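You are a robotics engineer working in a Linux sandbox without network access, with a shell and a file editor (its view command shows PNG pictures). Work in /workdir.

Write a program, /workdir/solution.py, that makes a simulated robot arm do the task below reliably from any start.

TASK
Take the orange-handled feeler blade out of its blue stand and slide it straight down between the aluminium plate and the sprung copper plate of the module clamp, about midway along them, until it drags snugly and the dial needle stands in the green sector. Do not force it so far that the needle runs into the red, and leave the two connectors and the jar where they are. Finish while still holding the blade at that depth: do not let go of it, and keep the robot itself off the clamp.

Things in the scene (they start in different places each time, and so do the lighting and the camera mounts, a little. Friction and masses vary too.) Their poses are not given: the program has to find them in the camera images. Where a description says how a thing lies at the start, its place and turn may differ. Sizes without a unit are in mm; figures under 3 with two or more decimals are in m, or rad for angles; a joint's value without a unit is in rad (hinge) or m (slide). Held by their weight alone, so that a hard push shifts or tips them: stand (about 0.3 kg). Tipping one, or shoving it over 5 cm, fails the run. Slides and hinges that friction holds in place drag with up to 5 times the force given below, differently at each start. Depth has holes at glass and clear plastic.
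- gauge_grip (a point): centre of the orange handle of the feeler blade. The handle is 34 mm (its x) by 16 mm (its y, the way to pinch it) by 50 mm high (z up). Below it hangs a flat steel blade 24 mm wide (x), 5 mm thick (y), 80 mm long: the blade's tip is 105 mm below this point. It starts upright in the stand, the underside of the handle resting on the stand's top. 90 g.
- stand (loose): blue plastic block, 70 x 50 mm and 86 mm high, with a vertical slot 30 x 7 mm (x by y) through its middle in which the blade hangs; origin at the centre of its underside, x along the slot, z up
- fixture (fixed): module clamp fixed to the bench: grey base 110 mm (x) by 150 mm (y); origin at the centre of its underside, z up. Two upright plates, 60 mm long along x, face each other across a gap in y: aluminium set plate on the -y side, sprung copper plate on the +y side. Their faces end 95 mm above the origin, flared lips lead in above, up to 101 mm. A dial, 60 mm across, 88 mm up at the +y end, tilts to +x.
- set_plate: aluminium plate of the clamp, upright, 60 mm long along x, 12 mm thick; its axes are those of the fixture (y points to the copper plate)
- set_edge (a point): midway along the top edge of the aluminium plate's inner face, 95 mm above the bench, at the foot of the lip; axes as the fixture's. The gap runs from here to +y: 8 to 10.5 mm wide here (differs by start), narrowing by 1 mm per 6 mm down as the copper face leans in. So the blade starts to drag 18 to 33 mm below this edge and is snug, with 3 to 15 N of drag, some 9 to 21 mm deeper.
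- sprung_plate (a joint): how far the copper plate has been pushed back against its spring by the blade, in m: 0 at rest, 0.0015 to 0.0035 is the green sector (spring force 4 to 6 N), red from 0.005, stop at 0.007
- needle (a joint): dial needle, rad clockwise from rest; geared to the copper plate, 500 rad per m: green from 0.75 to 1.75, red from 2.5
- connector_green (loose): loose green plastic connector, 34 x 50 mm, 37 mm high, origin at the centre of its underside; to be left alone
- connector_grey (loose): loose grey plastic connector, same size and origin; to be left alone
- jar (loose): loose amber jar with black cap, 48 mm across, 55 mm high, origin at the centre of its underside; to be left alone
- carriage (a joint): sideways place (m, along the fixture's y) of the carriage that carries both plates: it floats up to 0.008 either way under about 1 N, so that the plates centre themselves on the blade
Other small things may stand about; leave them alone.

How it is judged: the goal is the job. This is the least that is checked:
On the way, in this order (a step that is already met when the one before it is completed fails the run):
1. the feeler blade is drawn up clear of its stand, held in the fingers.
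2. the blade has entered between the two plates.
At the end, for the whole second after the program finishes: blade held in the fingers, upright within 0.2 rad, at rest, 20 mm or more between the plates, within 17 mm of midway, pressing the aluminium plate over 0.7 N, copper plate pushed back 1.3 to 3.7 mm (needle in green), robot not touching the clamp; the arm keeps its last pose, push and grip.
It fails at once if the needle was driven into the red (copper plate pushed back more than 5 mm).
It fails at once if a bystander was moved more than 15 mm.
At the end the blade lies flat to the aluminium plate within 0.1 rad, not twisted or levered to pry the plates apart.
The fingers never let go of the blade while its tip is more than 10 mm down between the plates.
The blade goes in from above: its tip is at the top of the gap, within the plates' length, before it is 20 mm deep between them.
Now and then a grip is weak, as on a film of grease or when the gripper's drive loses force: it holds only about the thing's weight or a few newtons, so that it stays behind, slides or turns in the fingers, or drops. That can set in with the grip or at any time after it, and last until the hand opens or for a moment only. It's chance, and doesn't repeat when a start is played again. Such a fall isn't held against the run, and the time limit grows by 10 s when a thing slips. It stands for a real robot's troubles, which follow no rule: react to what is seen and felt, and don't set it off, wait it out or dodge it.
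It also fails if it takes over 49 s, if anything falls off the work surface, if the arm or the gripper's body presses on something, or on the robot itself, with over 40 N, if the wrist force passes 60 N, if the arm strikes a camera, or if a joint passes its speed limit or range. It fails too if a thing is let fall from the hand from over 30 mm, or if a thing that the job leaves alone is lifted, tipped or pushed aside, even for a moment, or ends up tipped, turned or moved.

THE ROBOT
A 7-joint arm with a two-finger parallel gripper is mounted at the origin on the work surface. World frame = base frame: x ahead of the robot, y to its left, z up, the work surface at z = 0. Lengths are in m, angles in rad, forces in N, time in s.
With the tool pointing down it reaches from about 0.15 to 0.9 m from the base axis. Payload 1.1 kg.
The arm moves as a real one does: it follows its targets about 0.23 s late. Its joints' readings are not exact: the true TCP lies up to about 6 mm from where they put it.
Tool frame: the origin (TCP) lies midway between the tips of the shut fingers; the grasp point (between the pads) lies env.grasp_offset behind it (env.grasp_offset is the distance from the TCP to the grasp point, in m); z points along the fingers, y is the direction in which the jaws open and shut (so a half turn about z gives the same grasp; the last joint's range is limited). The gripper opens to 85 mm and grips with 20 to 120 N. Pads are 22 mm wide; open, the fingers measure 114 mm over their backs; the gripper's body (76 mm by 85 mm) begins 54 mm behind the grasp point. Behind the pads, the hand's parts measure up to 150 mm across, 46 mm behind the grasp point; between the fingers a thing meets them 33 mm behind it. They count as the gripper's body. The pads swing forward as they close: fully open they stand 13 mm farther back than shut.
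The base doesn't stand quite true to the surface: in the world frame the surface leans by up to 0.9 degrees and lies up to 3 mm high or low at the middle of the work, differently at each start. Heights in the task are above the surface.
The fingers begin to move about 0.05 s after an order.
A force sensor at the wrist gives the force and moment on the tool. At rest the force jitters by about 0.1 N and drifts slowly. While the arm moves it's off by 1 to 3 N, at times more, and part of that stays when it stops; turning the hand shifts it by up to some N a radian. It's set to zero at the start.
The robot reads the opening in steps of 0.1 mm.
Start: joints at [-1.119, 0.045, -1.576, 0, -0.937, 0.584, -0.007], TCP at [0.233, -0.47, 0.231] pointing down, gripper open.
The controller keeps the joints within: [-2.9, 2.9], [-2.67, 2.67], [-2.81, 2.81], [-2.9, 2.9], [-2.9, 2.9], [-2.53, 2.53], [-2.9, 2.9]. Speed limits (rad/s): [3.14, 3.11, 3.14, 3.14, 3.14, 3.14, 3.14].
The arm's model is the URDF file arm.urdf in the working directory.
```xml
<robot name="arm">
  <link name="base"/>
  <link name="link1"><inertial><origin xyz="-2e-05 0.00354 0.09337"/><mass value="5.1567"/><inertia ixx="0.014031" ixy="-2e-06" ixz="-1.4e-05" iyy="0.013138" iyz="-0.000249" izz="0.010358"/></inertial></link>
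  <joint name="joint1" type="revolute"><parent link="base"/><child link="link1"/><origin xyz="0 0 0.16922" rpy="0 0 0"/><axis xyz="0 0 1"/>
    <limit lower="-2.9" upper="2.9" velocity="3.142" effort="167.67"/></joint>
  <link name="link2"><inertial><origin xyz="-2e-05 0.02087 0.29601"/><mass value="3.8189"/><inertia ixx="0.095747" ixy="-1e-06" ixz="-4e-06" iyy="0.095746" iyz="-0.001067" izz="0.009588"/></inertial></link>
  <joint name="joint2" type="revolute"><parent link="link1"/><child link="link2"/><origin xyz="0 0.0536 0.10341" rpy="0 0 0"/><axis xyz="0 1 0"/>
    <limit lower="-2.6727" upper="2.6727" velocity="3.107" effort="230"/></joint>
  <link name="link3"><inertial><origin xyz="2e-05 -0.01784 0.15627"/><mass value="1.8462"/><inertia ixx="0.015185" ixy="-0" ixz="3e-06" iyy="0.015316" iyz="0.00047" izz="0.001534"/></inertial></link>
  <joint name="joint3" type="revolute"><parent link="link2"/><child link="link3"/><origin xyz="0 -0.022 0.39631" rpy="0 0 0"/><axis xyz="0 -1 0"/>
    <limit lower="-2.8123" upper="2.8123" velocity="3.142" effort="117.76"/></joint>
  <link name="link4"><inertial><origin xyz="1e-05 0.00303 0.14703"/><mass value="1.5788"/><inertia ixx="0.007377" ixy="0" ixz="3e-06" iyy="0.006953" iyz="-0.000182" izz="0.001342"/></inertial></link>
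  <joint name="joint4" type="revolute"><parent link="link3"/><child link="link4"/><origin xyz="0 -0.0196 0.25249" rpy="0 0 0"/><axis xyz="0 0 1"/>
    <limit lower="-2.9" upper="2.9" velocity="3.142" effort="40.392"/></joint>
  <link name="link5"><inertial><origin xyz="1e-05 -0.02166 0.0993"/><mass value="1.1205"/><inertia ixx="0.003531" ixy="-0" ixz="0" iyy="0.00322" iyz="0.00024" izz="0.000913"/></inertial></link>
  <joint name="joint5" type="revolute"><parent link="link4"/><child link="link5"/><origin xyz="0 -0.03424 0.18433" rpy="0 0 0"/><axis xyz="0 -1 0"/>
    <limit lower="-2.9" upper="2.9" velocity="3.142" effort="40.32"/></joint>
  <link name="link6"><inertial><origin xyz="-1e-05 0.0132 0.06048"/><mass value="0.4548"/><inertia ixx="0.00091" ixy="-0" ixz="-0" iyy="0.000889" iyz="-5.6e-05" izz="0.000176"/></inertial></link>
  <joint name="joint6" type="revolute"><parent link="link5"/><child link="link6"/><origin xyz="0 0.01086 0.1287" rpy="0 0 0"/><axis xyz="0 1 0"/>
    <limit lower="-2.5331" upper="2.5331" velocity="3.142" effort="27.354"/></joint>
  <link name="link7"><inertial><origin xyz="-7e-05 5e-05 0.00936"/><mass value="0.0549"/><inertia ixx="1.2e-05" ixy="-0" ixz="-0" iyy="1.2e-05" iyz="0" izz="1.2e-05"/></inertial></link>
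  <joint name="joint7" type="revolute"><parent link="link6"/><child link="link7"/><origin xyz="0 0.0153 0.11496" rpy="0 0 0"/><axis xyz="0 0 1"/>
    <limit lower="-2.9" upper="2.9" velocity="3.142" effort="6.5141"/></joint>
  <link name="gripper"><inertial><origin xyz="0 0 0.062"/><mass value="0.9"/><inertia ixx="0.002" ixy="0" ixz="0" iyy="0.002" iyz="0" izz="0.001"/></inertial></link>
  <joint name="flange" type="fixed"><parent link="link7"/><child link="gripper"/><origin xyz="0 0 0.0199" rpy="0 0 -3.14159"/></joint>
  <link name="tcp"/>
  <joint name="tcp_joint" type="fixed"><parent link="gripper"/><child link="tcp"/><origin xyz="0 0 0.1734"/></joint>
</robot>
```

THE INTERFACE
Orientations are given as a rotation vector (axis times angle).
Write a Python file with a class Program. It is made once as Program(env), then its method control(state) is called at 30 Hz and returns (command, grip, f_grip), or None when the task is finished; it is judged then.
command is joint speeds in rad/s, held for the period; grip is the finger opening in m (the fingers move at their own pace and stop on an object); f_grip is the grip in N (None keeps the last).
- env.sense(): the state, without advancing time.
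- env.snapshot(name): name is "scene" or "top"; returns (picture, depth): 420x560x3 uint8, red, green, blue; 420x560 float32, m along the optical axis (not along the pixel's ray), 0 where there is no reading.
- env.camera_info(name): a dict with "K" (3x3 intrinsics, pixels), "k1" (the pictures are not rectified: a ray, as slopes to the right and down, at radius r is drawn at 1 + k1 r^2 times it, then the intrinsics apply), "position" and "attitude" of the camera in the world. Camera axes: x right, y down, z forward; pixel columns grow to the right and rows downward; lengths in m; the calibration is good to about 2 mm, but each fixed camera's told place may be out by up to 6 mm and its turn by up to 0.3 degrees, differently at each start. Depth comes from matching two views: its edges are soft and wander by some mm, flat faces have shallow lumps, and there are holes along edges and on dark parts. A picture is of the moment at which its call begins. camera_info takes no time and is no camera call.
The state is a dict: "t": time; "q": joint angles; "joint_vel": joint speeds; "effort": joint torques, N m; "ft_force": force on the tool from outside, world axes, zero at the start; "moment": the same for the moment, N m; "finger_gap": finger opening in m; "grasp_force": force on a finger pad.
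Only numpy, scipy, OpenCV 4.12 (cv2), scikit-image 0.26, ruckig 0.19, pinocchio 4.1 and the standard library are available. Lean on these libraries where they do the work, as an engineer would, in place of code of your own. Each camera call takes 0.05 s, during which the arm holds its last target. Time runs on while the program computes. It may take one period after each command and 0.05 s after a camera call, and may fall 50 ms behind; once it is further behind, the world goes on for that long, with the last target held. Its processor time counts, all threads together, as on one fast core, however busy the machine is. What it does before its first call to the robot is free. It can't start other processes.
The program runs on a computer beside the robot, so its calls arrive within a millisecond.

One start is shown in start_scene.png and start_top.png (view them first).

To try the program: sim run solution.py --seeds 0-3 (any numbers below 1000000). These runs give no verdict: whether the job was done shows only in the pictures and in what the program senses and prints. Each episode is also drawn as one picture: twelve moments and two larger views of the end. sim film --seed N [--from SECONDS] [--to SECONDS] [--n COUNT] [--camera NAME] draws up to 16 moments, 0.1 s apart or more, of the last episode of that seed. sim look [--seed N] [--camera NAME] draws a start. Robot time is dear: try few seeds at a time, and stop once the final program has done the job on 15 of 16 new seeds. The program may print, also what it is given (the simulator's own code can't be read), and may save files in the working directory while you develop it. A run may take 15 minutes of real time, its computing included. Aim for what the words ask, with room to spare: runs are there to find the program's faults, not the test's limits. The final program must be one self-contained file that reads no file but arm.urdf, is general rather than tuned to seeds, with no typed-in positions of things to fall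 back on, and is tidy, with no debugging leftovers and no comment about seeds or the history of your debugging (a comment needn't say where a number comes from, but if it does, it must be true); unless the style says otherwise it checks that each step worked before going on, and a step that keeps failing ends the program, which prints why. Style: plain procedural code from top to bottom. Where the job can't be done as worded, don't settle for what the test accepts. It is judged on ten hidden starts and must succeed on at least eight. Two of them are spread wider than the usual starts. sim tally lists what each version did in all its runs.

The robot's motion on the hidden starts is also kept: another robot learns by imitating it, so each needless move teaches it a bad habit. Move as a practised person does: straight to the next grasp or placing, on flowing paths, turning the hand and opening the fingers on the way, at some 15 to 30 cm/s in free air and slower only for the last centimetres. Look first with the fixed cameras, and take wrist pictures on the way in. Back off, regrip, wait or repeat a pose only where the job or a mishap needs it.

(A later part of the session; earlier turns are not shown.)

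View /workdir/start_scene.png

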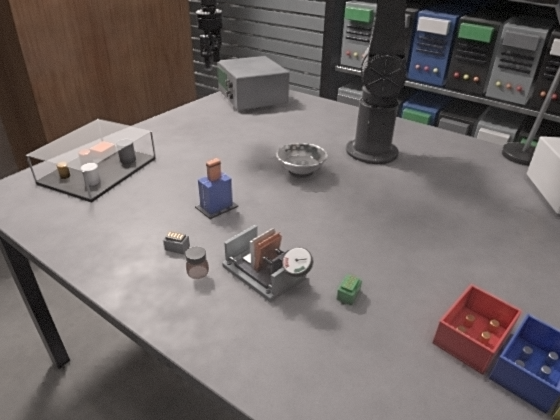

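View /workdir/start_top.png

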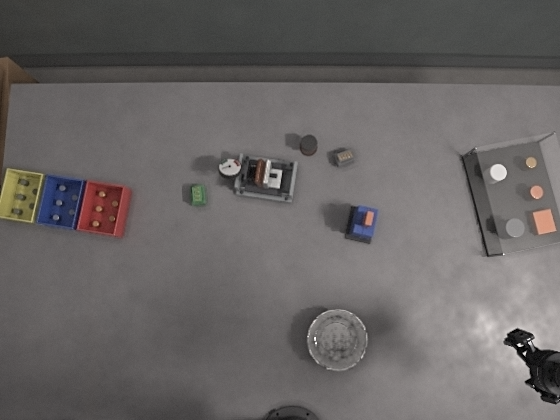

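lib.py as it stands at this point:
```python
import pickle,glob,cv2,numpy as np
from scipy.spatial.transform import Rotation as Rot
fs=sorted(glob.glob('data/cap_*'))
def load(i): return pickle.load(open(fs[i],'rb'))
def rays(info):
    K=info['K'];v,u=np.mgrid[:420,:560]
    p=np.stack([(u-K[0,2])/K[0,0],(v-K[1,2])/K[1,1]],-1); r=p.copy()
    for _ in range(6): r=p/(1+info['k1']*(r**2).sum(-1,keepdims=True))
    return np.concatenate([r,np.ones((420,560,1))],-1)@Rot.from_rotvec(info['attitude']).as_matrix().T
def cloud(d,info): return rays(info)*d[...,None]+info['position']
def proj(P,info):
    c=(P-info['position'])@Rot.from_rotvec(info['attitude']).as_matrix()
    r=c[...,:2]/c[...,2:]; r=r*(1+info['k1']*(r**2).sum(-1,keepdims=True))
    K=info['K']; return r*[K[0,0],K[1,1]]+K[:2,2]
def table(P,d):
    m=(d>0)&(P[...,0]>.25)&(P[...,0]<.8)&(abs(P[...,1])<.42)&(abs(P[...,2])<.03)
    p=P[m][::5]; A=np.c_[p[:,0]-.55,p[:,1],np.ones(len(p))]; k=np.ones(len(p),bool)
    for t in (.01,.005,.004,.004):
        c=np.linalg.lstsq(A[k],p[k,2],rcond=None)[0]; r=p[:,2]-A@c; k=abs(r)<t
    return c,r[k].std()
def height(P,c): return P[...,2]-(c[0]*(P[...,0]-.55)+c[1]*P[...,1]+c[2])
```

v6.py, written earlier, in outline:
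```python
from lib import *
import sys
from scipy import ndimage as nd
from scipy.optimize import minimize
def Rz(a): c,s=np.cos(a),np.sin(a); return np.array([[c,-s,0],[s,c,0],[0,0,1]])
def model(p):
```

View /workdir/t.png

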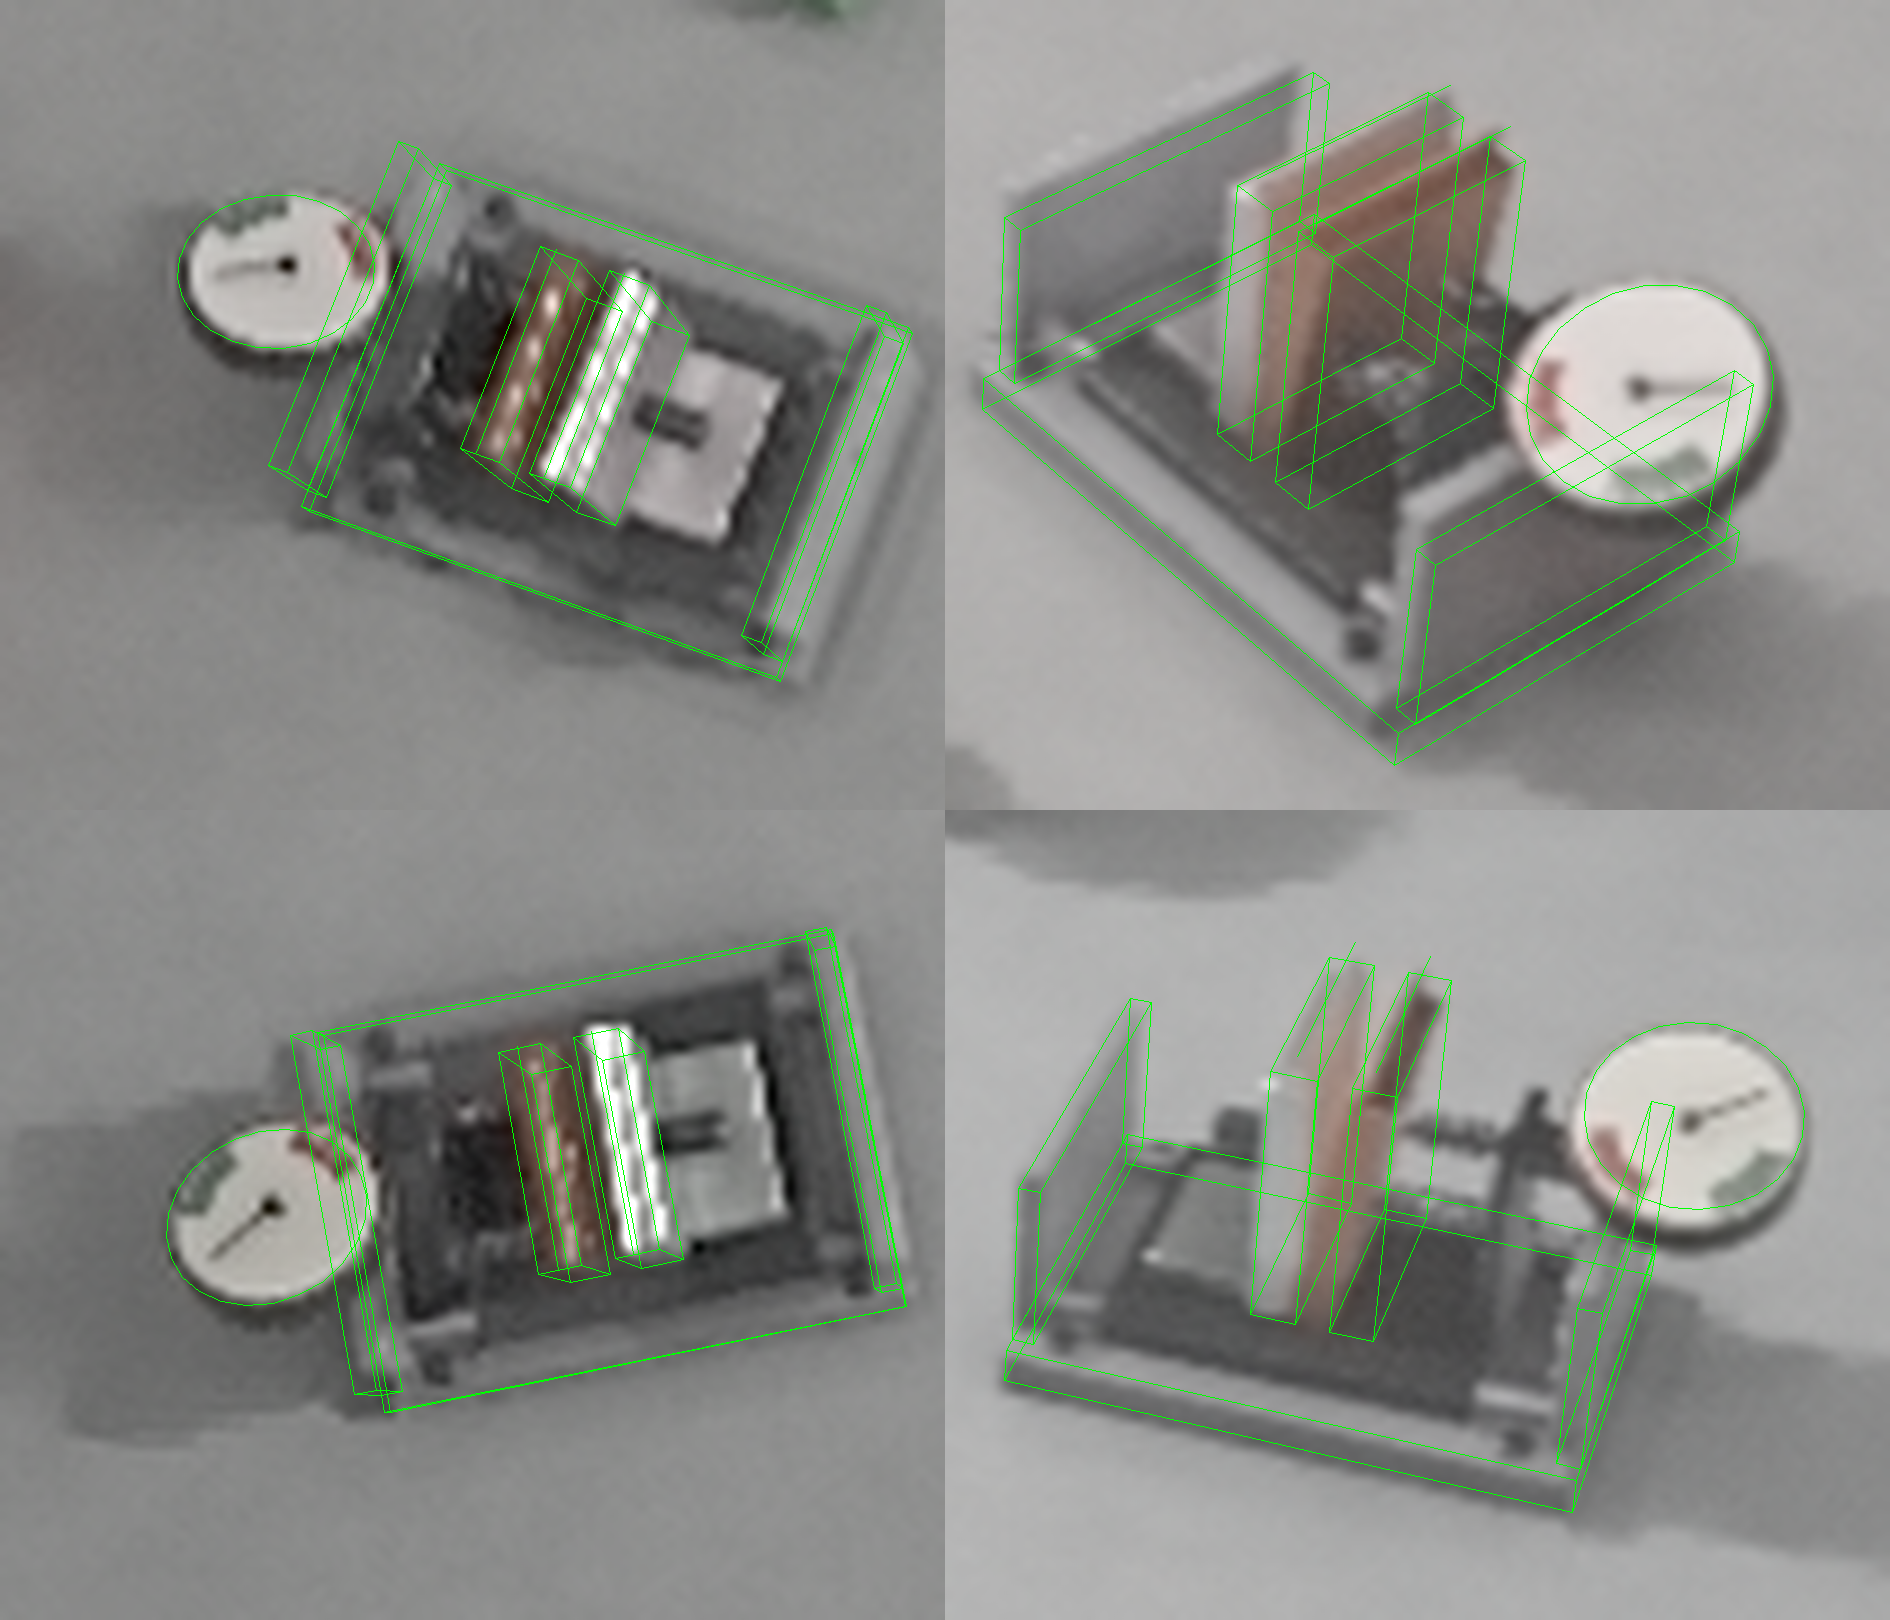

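```bash
cd /workdir; cat > v7.py <<'E'
from lib import *
from v6 import Rz,world,PS
from scipy import ndimage as nd
from scipy.optimize import minimize
np.set_printoptions(precision=1,suppress=True,linewidth=200)
PAR=dict(bh=12,wx=50,wy0=69,wy1=75,wz=60,a0=-16.5,a1=-4.5,az=95,pz=24,dx=0,dy=83,dz=88,tilt=28,dr=28,cx=42,cy0=-55,cy1=55,cz=22,fy=-42,fz=26,cl=10,clz=100)
def solids(p,car=0):
    return np.array([[-55,55,-75,75,0,p['bh']],[-p['wx'],p['wx'],-p['wy1'],-p['wy0'],p['bh'],p['wz']],[-p['wx'],p['wx'],p['wy0'],p['wy1'],p['bh'],p['wz']],
      [-30,30,p['a0']+car,p['a1']+car,p['pz'],p['az']],[-p['cx'],p['cx'],p['cy0']+car,p['cy1']+car,p['cz']-6,p['cz']],[-30,30,p['fy']+car,p['a0']+car,p['cz'],p['fz']],
      [-30,30,-3,12,22,99],[-22,22,12,50,22,70],[-25,25,55,110,72,98]],float).reshape(-1,3,2)
NE=6
def samples(p,car=0):
    X=[];T=[]
    for b,b0 in zip(solids(p,car)[:NE],solids(PAR0)):
        for ax in range(3):
            o=[k for k in range(3) if k!=ax];n=int((b0[ax,1]-b0[ax,0])/4)
            if n<4: continue
            for i in (0,1):
                for j in (0,1):
                    x=np.zeros((n,3));x[:,ax]=np.linspace(b[ax,0]+3,b[ax,1]-3,n);x[:,o[0]]=b[o[0],i];x[:,o[1]]=b[o[1],j];X.append(x);T.append(np.tile(np.eye(3)[ax],(n,1)))
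    t=np.linspace(0,2*np.pi,48,endpoint=False);R=Rot.from_rotvec([0,np.radians(p['tilt']),0]).as_matrix()
    X.append(np.c_[np.cos(t),np.sin(t),0*t]*p['dr']@R.T+[p['dx'],p['dy'],p['dz']]);T.append(np.c_[-np.sin(t),np.cos(t),0*t]@R.T)
    return np.vstack(X)/1000,np.vstack(T)
PAR0=dict(PAR)
def visible(X,eye,B):
    d=eye-X;B=(B+[.3,-.3])/1000
    t=(B[None]-X[:,None,:,None])/d[:,None,:,None];a=t.min(-1).max(-1);b=t.max(-1).min(-1)
    v=~((a<b)&(b>0)).any(1);v[-48:]=True;return v
V=[]
for i in range(18):
    d=load(i)
    for n in('top','scene'):
        info=d[n+'_info'];im,de=d[n][0];c,_=table(cloud(de,info),de);v=dict(i=i,n=n,info=info,c=c,pose=PS[i][0]-[0,0,.07],im=im)
        f=im.astype(np.float32)
        v['g']={s:np.concatenate([nd.gaussian_filter(f,(s,s,0),order=o) for o in((0,1,0),(1,0,0))],-1) for s in(1.3,.7)};V.append(v)
def prep(v,p):
    X,T=samples(p);eye=(v['info']['position']-[*v['pose'][:2],0])@Rz(v['pose'][2]);v['vis']=visible(X,eye,solids(p))
    t=proj(world(X+T*.001,v['pose'],v['c']),v['info'])-proj(world(X,v['pose'],v['c']),v['info']);L=np.linalg.norm(t,axis=1)
    v['nr']=(np.c_[-t[:,1],t[:,0]]/L[:,None])[v['vis']];v['w']=(L/L.max())[v['vis']]
def score(v,X,pose,s=.7):
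    uv=proj(world(X[v['vis']],pose,v['c']),v['info']);G=v['g'][s]
    i=np.floor(uv).astype(int);f=uv-i;a,b=f[:,:1],f[:,1:];x,y=i.T
    g=(G[y,x]*(1-a)+G[y,x+1]*a)*(1-b)+(G[y+1,x]*(1-a)+G[y+1,x+1]*a)*b
    m=np.linalg.norm(g[:,:3]*v['nr'][:,:1]+g[:,3:]*v['nr'][:,1:],axis=1)
    return (v['w']*m/(m+20)).sum()/v['w'].sum()
sc=np.array([.001,.001,.015])
def fit(v,X,s):
    r=minimize(lambda z:-score(v,X,v['pose']+z*sc,s),np.zeros(3),method='Nelder-Mead',options=dict(initial_simplex=np.r_[np.zeros((1,3)),np.eye(3)*2],xatol=.05,fatol=1e-3));v['pose']=v['pose']+r.x*sc;v['s']=-r.fun
for v in V:
    prep(v,PAR);X=samples(PAR)[0]
    v['pose']=max((v['pose']+[a,b,0] for a in np.arange(-.016,.017,.002) for b in np.arange(-.016,.017,.002)),key=lambda p:score(v,X,p,1.3))
for it in range(6):
    X=samples(PAR)[0];s=1.3 if it<1 else .7
    for v in V: prep(v,PAR);fit(v,X,s)
    for k in PAR:
        ds=np.array([-8,-6,-4,-2,-1,0,1,2,4,6,8]) if it<2 else np.array([-2,-1,-.5,-.25,0,.25,.5,1,2])
        r=[]
        for e in ds:
            X=samples({**PAR,k:PAR[k]+e})[0];r.append(sum(score(v,X,v['pose'],s) for v in V))
        if np.ptp(r)>0: PAR[k]+=float(ds[np.argmax(r)])
    print(np.mean([v['s'] for v in V]),PAR)
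for a,b in zip(V[::2],V[1::2]):
    cs=np.arange(-6,6.1,.25);car=[cs[np.argmax([score(v,samples(PAR,c)[0],v['pose']) for c in cs])] for v in(a,b)]
    print(a['i'],a['pose']*1000,(b['pose']-a['pose'])*1000,(a['pose']-PS[a['i']][0])*1000,'%.2f %.2f'%(a['s'],b['s']),car)
pickle.dump([(v['pose'],v['c']) for v in V],open('poses2.pkl','wb'))
rows=[]
for i in (5,8):
    row=[]
    for v in V[2*i:2*i+2]:
        uv=proj(world(samples(PAR)[0][v['vis']],v['pose'],v['c']),v['info']);u,w=uv.mean(0).astype(int)-[52,48];k=9
        z=cv2.resize(((v['im']/255)**.7*255).astype(np.uint8)[w:w+90,u:u+105,::-1],None,fx=k,fy=k,interpolation=cv2.INTER_LANCZOS4)
        for a in ((uv-[u,w]+.5)*k).astype(int): cv2.circle(z,tuple(a),2,(0,255,0),-1)
        row.append(z)
    rows.append(np.hstack(row))
cv2.imwrite('t.png',np.vstack(rows))
E
time python3 v7.py
```

View /workdir/t.png

```text
0.3830499283512165 {'bh': 4.0, 'wx': 46.0, 'wy0': 73.0, 'wy1': 73.0, 'wz': 62.0, 'a0': -15.5, 'a1': -4.5, 'az': 94.0, 'pz': 32.0, 'dx': 0.0, 'dy': 84.0, 'dz': 88.0, 'tilt': 30.0, 'dr': 27.0, 'cx': 43.0, 'cy0': -47.0, 'cy1': 47.0, 'cz': 18.0, 'fy': -44.0, 'fz': 34.0, 'cl': 10, 'clz': 100}
0.4857449468942834 {'bh': 3.0, 'wx': 46.0, 'wy0': 72.0, 'wy1': 72.0, 'wz': 63.0, 'a0': -15.5, 'a1': -5.5, 'az': 93.0, 'pz': 40.0, 'dx': 0.0, 'dy': 85.0, 'dz': 89.0, 'tilt': 31.0, 'dr': 27.0, 'cx': 43.0, 'cy0': -45.0, 'cy1': 46.0, 'cz': 18.0, 'fy': -44.0, 'fz': 34.0, 'cl': 10, 'clz': 100}
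0.49511790364588393 {'bh': 2.5, 'wx': 45.75, 'wy0': 71.5, 'wy1': 71.5, 'wz': 63.5, 'a0': -15.5, 'a1': -5.25, 'az': 93.25, 'pz': 42.0, 'dx': 0.0, 'dy': 85.25, 'dz': 88.5, 'tilt': 31.25, 'dr': 27.25, 'cx': 43.25, 'cy0': -44.0, 'cy1': 46.5, 'cz': 18.0, 'fy': -44.0, 'fz': 33.5, 'cl': 10, 'clz': 100}
0.4971920747818135 {'bh': 2.5, 'wx': 45.75, 'wy0': 71.5, 'wy1': 71.5, 'wz': 63.5, 'a0': -15.25, 'a1': -5.0, 'az': 93.25, 'pz': 44.0, 'dx': 0.0, 'dy': 85.25, 'dz': 88.25, 'tilt': 30.75, 'dr': 27.25, 'cx': 43.5, 'cy0': -43.5, 'cy1': 46.75, 'cz': 17.75, 'fy': -43.75, 'fz': 33.5, 'cl': 10, 'clz': 100}
0.4982386596010755 {'bh': 2.25, 'wx': 45.75, 'wy0': 71.25, 'wy1': 71.25, 'wz': 63.5, 'a0': -15.0, 'a1': -4.75, 'az': 93.25, 'pz': 46.0, 'dx': 0.0, 'dy': 85.25, 'dz': 88.25, 'tilt': 30.5, 'dr': 27.5, 'cx': 43.5, 'cy0': -43.25, 'cy1': 46.75, 'cz': 17.5, 'fy': -43.5, 'fz': 33.5, 'cl': 10, 'clz': 100}
0.49910879030497424 {'bh': 2.0, 'wx': 45.75, 'wy0': 71.25, 'wy1': 71.25, 'wz': 63.25, 'a0': -14.75, 'a1': -4.5, 'az': 93.25, 'pz': 48.0, 'dx': 0.0, 'dy': 85.25, 'dz': 88.0, 'tilt': 30.5, 'dr': 27.5, 'cx': 43.5, 'cy0': -43.0, 'cy1': 46.75, 'cz': 17.5, 'fy': -43.25, 'fz': 33.5, 'cl': 10, 'clz': 100}
0 [ 559.7   89.7 -373.4] [ -3.4  -7.8 -18.2] [ -4.3   5.3 -54.7] 0.38 0.49 [np.float64(4.0), np.float64(-3.5)]
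1 [ 536.7 -103.8  386.2] [  9.2  -7.2 -23.7] [ -6.6   0.9 -47.3] 0.42 0.54 [np.float64(-0.25), np.float64(0.25)]
2 [ 607.7  166.4 -331.6] [-3.4  2.8  0.3] [ -5.9  -1.9 -64.8] 0.51 0.57 [np.float64(0.0), np.float64(1.25)]
3 [ 471.6 -251.3 -175.4] [ 5.3 -1.1  8.3] [  2.9   2.2 -43.6] 0.46 0.56 [np.float64(0.0), np.float64(2.0)]
4 [528.5 -78.   57.7] [ 3.4  4.9 11.5] [ -1.9   0.9 -75.2] 0.49 0.61 [np.float64(-0.5), np.float64(0.5)]
5 [ 578.   221.2 -352.8] [ 6.2  0.1 16.5] [ -5.9  -2.9 -91.6] 0.47 0.56 [np.float64(0.5), np.float64(2.0)]
6 [ 393.5 -222.1 -246.8] [ 1.4  3.9 -4.5] [ -3.8   2.3 -96.6] 0.45 0.52 [np.float64(-2.5), np.float64(0.75)]
7 [532.1 143.1 -88.6] [ 5.6  1.4 -2.1] [  2.3  -1.9 -57.9] 0.40 0.52 [np.float64(0.5), np.float64(2.25)]
8 [470.6 153.6 208.7] [ 8.5  4.  16.5] [ -1.8  -3.5 -88.2] 0.48 0.52 [np.float64(-0.25), np.float64(0.5)]
9 [567.4 -68.4 238.4] [ -6.8   0.7 -10.5] [ -0.4   1.7 -39.1] 0.48 0.57 [np.float64(0.5), np.float64(4.75)]
10 [ 422.3  260.3 -383. ] [  8.5  -2.4 -12.2] [  3.1  -3.2 -75.9] 0.44 0.60 [np.float64(-2.75), np.float64(-0.25)]
11 [ 590.7 -261.7 -252.6] [  0.9   2.6 -20.3] [ -0.7   1.2 -77.3] 0.46 0.47 [np.float64(-2.0), np.float64(0.5)]
12 [ 480.    63.3 -277.4] [7.8 2.5 4.5] [ -6.2  -0.1 -73.8] 0.44 0.54 [np.float64(-1.0), np.float64(0.75)]
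13 [ 593.8  -40.  -202.3] [-6.3 -4.8  4.1] [ -4.8   0.5 -76.8] 0.46 0.60 [np.float64(-1.0), np.float64(1.5)]
14 [ 625.8 -294.7 -123.1] [  5.2  14.1 -16.1] [  0.2   1.9 -29.1] 0.49 0.54 [np.float64(-0.5), np.float64(2.25)]
15 [585.2 144.1 -76.5] [ 15.5  -7.8 -26.5] [ -6.2  -0.9 -39.7] 0.44 0.55 [np.float64(0.25), np.float64(2.0)]
16 [611.  -61.3 274.4] [ 8.7 -0.7 22.9] [ -6.2   1.  -79.4] 0.45 0.51 [np.float64(-1.25), np.float64(1.25)]
17 [ 490.3  132.  -337.3] [  1.8  -3.6 -31.7] [ -5.1  -1.9 -60.3] 0.39 0.58 [np.float64(2.0), np.float64(0.25)]

real	0m40.228s
user	0m39.317s
sys	0m1.093s
```

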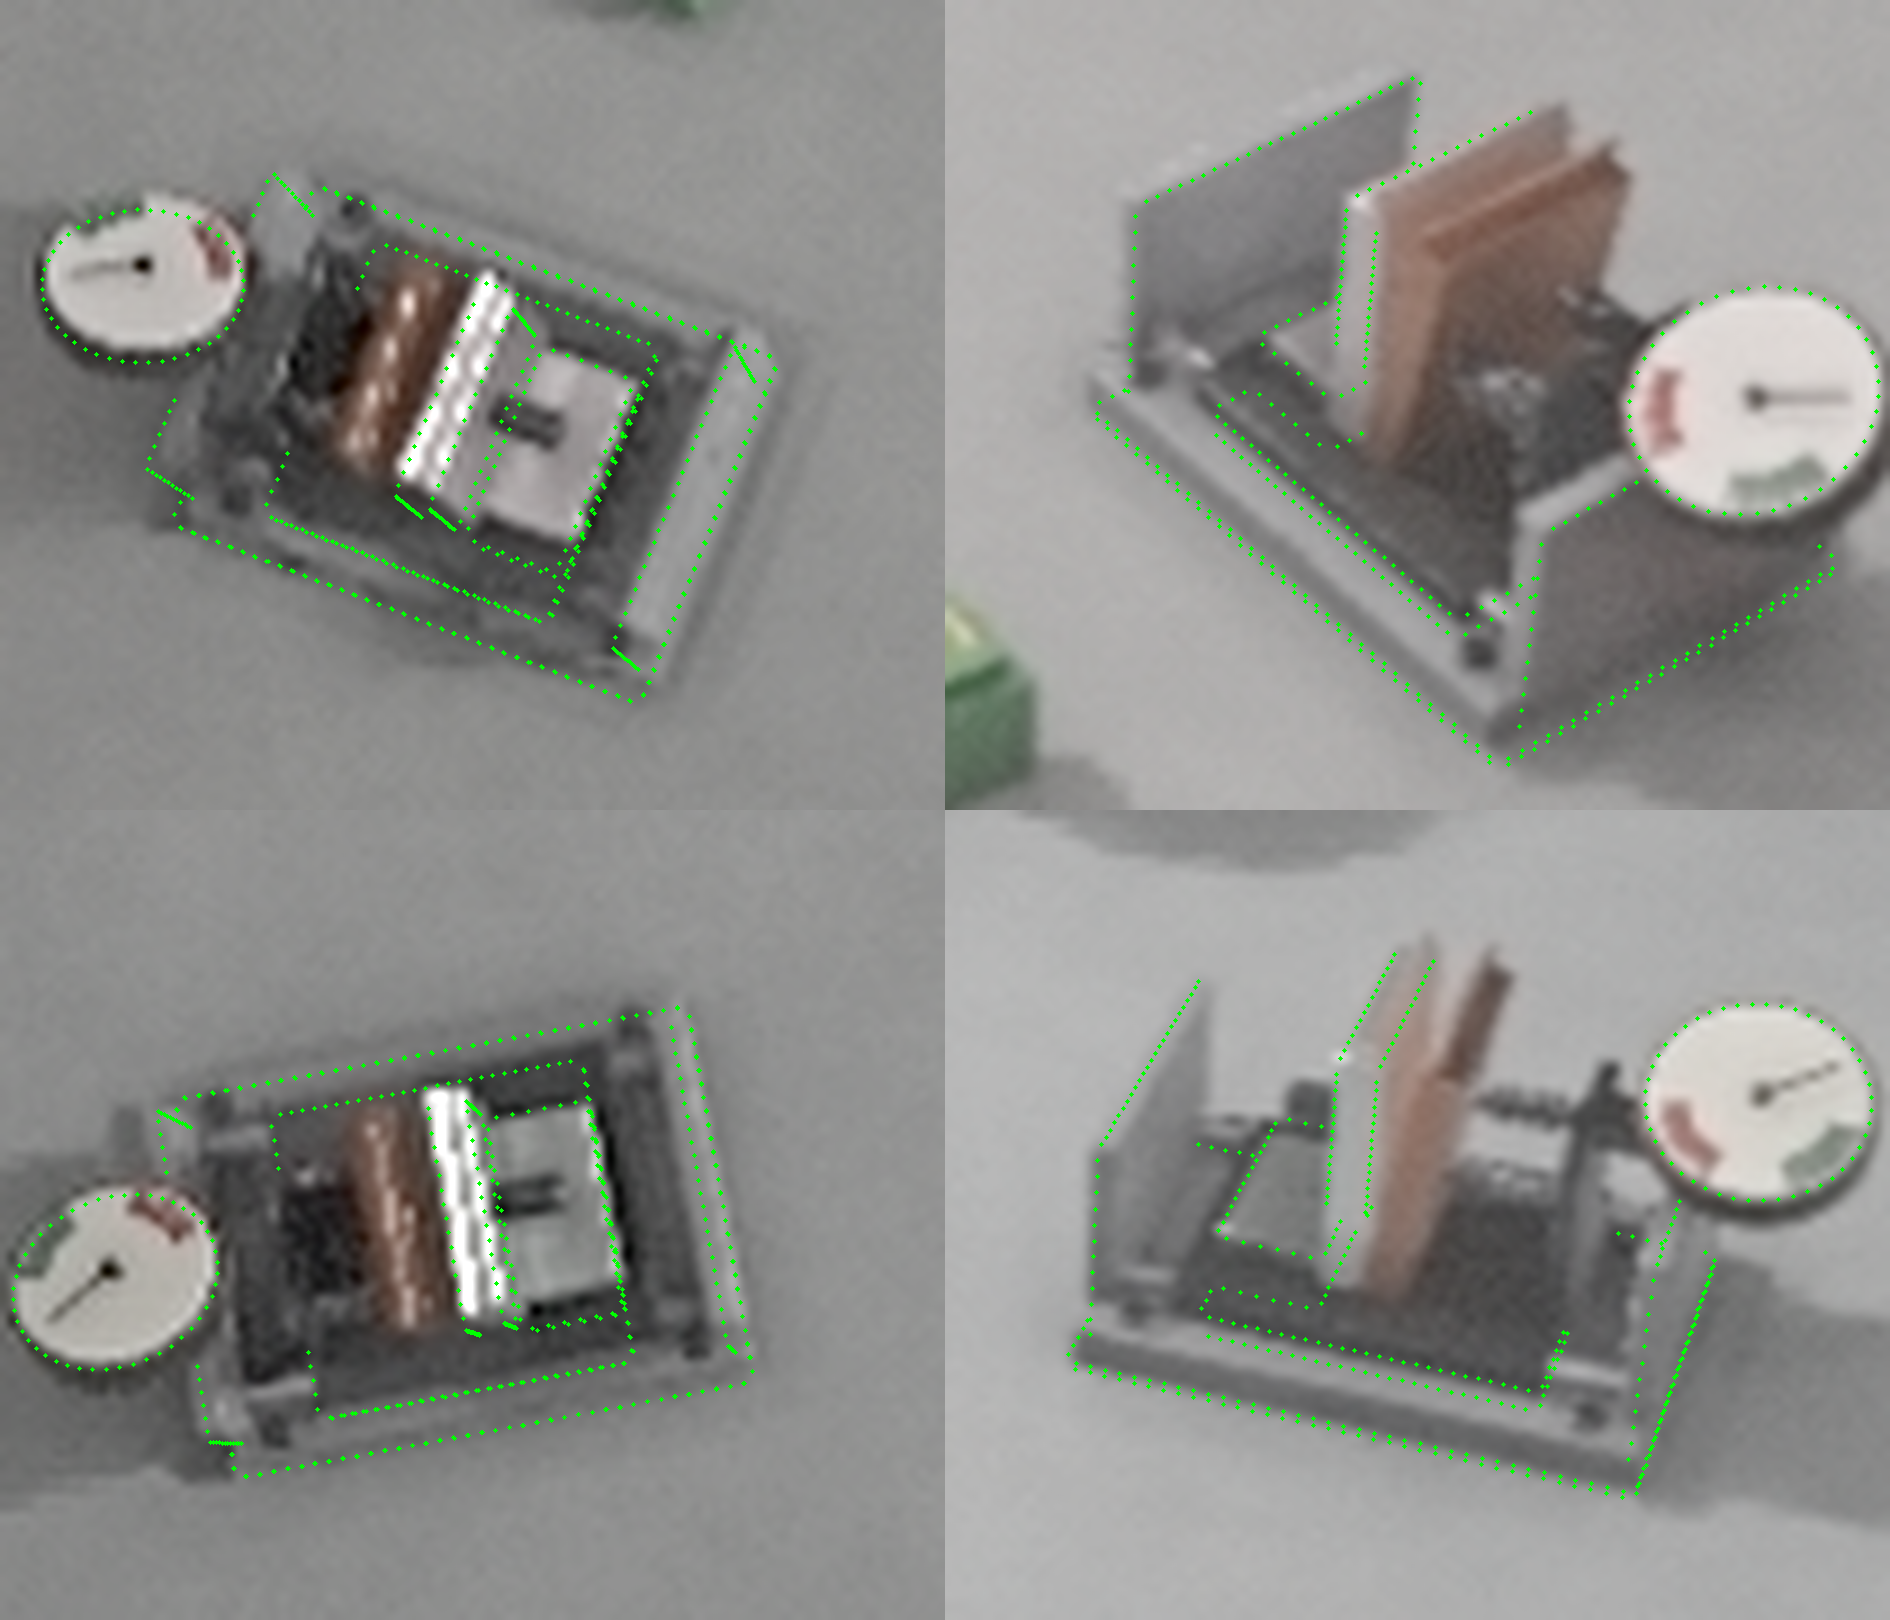

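```bash
cd /workdir; python3 - <<'E'
s=open('v7.py').read()
a=s.index('PAR=dict');b=s.index('NE=6')
s=s[:a]+'''PAR=dict(wx=46,wy=68,wz=62,a1=-4.5,dx=0,dy=85,dz=88,tilt=30,dr=27.5,cx=43,cy0=-47,cy1=47,cz=24,fy=-43,fz=33)
def solids(p,car=0):
    return np.array([[-55,55,-75,75,0,10],[-p['wx'],p['wx'],-p['wy']-4,-p['wy']+4,10,p['wz']],[-p['wx'],p['wx'],p['wy']-4,p['wy']+4,10,p['wz']],
      [-30,30,p['a1']-12+car,p['a1']+car,p['fz'],95],[-p['cx'],p['cx'],p['cy0']+car,p['cy1']+car,p['cz']-10,p['cz']],[-30,30,p['fy']+car,p['a1']-12+car,p['cz'],p['fz']],
      [-30,30,-3,12,22,99],[-22,22,12,50,22,70],[-25,25,55,110,72,98]],float).reshape(-1,3,2)
'''+s[b:]
s=s.replace("ds=np.array([-8,-6,-4,-2,-1,0,1,2,4,6,8]) if it<2","ds=np.array([-4,-2,-1,0,1,2,4]) if it<2").replace("for i in (5,8):","for i in (0,15):")
open('v7.py','w').write(s)
E
python3 v7.py | sed 's/np.float64//g'
```

View /workdir/t.png

```text
0.3983231240727829 {'wx': 46.0, 'wy': 68.0, 'wz': 63.0, 'a1': -3.5, 'dx': 0.0, 'dy': 85.0, 'dz': 87.0, 'tilt': 31.0, 'dr': 27.5, 'cx': 43.0, 'cy0': -45.0, 'cy1': 47.0, 'cz': 24.0, 'fy': -44.0, 'fz': 32.0}
0.4669871077641951 {'wx': 46.0, 'wy': 68.0, 'wz': 63.0, 'a1': -3.5, 'dx': 0.0, 'dy': 85.0, 'dz': 87.0, 'tilt': 30.0, 'dr': 27.5, 'cx': 43.0, 'cy0': -44.0, 'cy1': 48.0, 'cz': 24.0, 'fy': -44.0, 'fz': 32.0}
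0.4671514046876966 {'wx': 46.0, 'wy': 68.0, 'wz': 63.25, 'a1': -3.5, 'dx': 0.25, 'dy': 85.5, 'dz': 86.75, 'tilt': 29.5, 'dr': 27.75, 'cx': 43.5, 'cy0': -44.0, 'cy1': 48.25, 'cz': 24.5, 'fy': -43.75, 'fz': 32.0}
0.46848786626595046 {'wx': 46.25, 'wy': 68.0, 'wz': 63.25, 'a1': -3.5, 'dx': 0.25, 'dy': 85.5, 'dz': 86.75, 'tilt': 29.5, 'dr': 27.75, 'cx': 43.75, 'cy0': -43.75, 'cy1': 48.25, 'cz': 24.75, 'fy': -43.5, 'fz': 32.0}
0.4689736763489024 {'wx': 46.5, 'wy': 68.0, 'wz': 63.25, 'a1': -3.5, 'dx': 0.25, 'dy': 85.5, 'dz': 86.75, 'tilt': 29.5, 'dr': 27.75, 'cx': 43.75, 'cy0': -43.75, 'cy1': 48.5, 'cz': 24.75, 'fy': -43.5, 'fz': 32.0}
0.46889648859029315 {'wx': 46.5, 'wy': 68.0, 'wz': 63.25, 'a1': -3.5, 'dx': 0.5, 'dy': 85.5, 'dz': 86.75, 'tilt': 29.75, 'dr': 27.75, 'cx': 43.75, 'cy0': -43.75, 'cy1': 48.5, 'cz': 24.75, 'fy': -43.5, 'fz': 32.0}
0 [ 555.7   80.2 -358.1] [ -2.7   0.2 -35.4] [ -8.4  -4.2 -39.4] 0.42 0.47 [(0.0), (-3.75)]
1 [ 536.6 -104.2  384.3] [  8.   -7.3 -16. ] [ -6.7   0.5 -49.2] 0.40 0.50 [(-0.25), (-0.25)]
2 [ 607.   165.4 -336.2] [-4.3  2.4 15.6] [ -6.6  -2.9 -69.3] 0.48 0.51 [(1.0), (0.25)]
3 [ 471.8 -250.4 -164.8] [ 3.  -5.4 12.2] [  3.    3.1 -33. ] 0.42 0.55 [(0.25), (5.0)]
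4 [528.3 -78.8  57.8] [ 1.3  4.3 11.6] [ -2.1   0.1 -75.1] 0.47 0.54 [(-0.25), (1.5)]
5 [ 577.1  220.9 -322.7] [  5.4   1.1 -23.2] [ -6.8  -3.2 -61.6] 0.45 0.48 [(0.75), (0.75)]
6 [ 399.4 -224.7 -206.8] [-7.6  4.1 -4.4] [  2.1  -0.2 -56.7] 0.42 0.54 [(-1.0), (0.25)]
7 [532.  143.8 -77.4] [  5.7   0.1 -15.4] [  2.1  -1.3 -46.7] 0.40 0.45 [(-0.25), (3.5)]
8 [471.1 153.7 205.6] [ 7.3  3.1 35.9] [ -1.4  -3.4 -91.3] 0.47 0.47 [(0.0), (0.25)]
9 [567.3 -69.4 242.7] [ -8.7   0.6 -25. ] [ -0.5   0.7 -34.8] 0.46 0.54 [(0.5), (3.0)]
10 [ 422.6  256.9 -338.3] [  5.6  -0.2 -25.1] [  3.5  -6.6 -31.2] 0.45 0.53 [(-0.25), (-0.25)]
11 [ 590.1 -262.9 -242.3] [-0.9  0.1 -8.2] [ -1.3  -0.1 -67. ] 0.43 0.44 [(-0.5), (3.25)]
12 [ 480.1   63.6 -268.4] [ 4.5  0.5 -8.4] [ -6.1   0.1 -64.8] 0.42 0.50 [(-0.75), (2.0)]
13 [ 594.   -41.2 -202.6] [-7.9 -4.8 13.6] [ -4.6  -0.6 -77.2] 0.44 0.56 [(-0.5), (0.25)]
14 [ 625.2 -294.2 -108.1] [  4.2  10.9 -19. ] [ -0.4   2.4 -14.1] 0.43 0.53 [(-0.25), (4.5)]
15 [584.9 143.9 -83.2] [ 13.3  -8.2 -28. ] [ -6.5  -1.1 -46.4] 0.42 0.48 [(-1.0), (2.5)]
16 [616.  -61.5 317. ] [  1.8  -1.9 -27.6] [ -1.2   0.8 -36.8] 0.45 0.48 [(-0.25), (0.0)]
17 [ 491.   135.5 -337.4] [ -0.5  -7.8 -38.7] [ -4.4   1.6 -60.4] 0.37 0.53 [(-3.25), (2.0)]
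```

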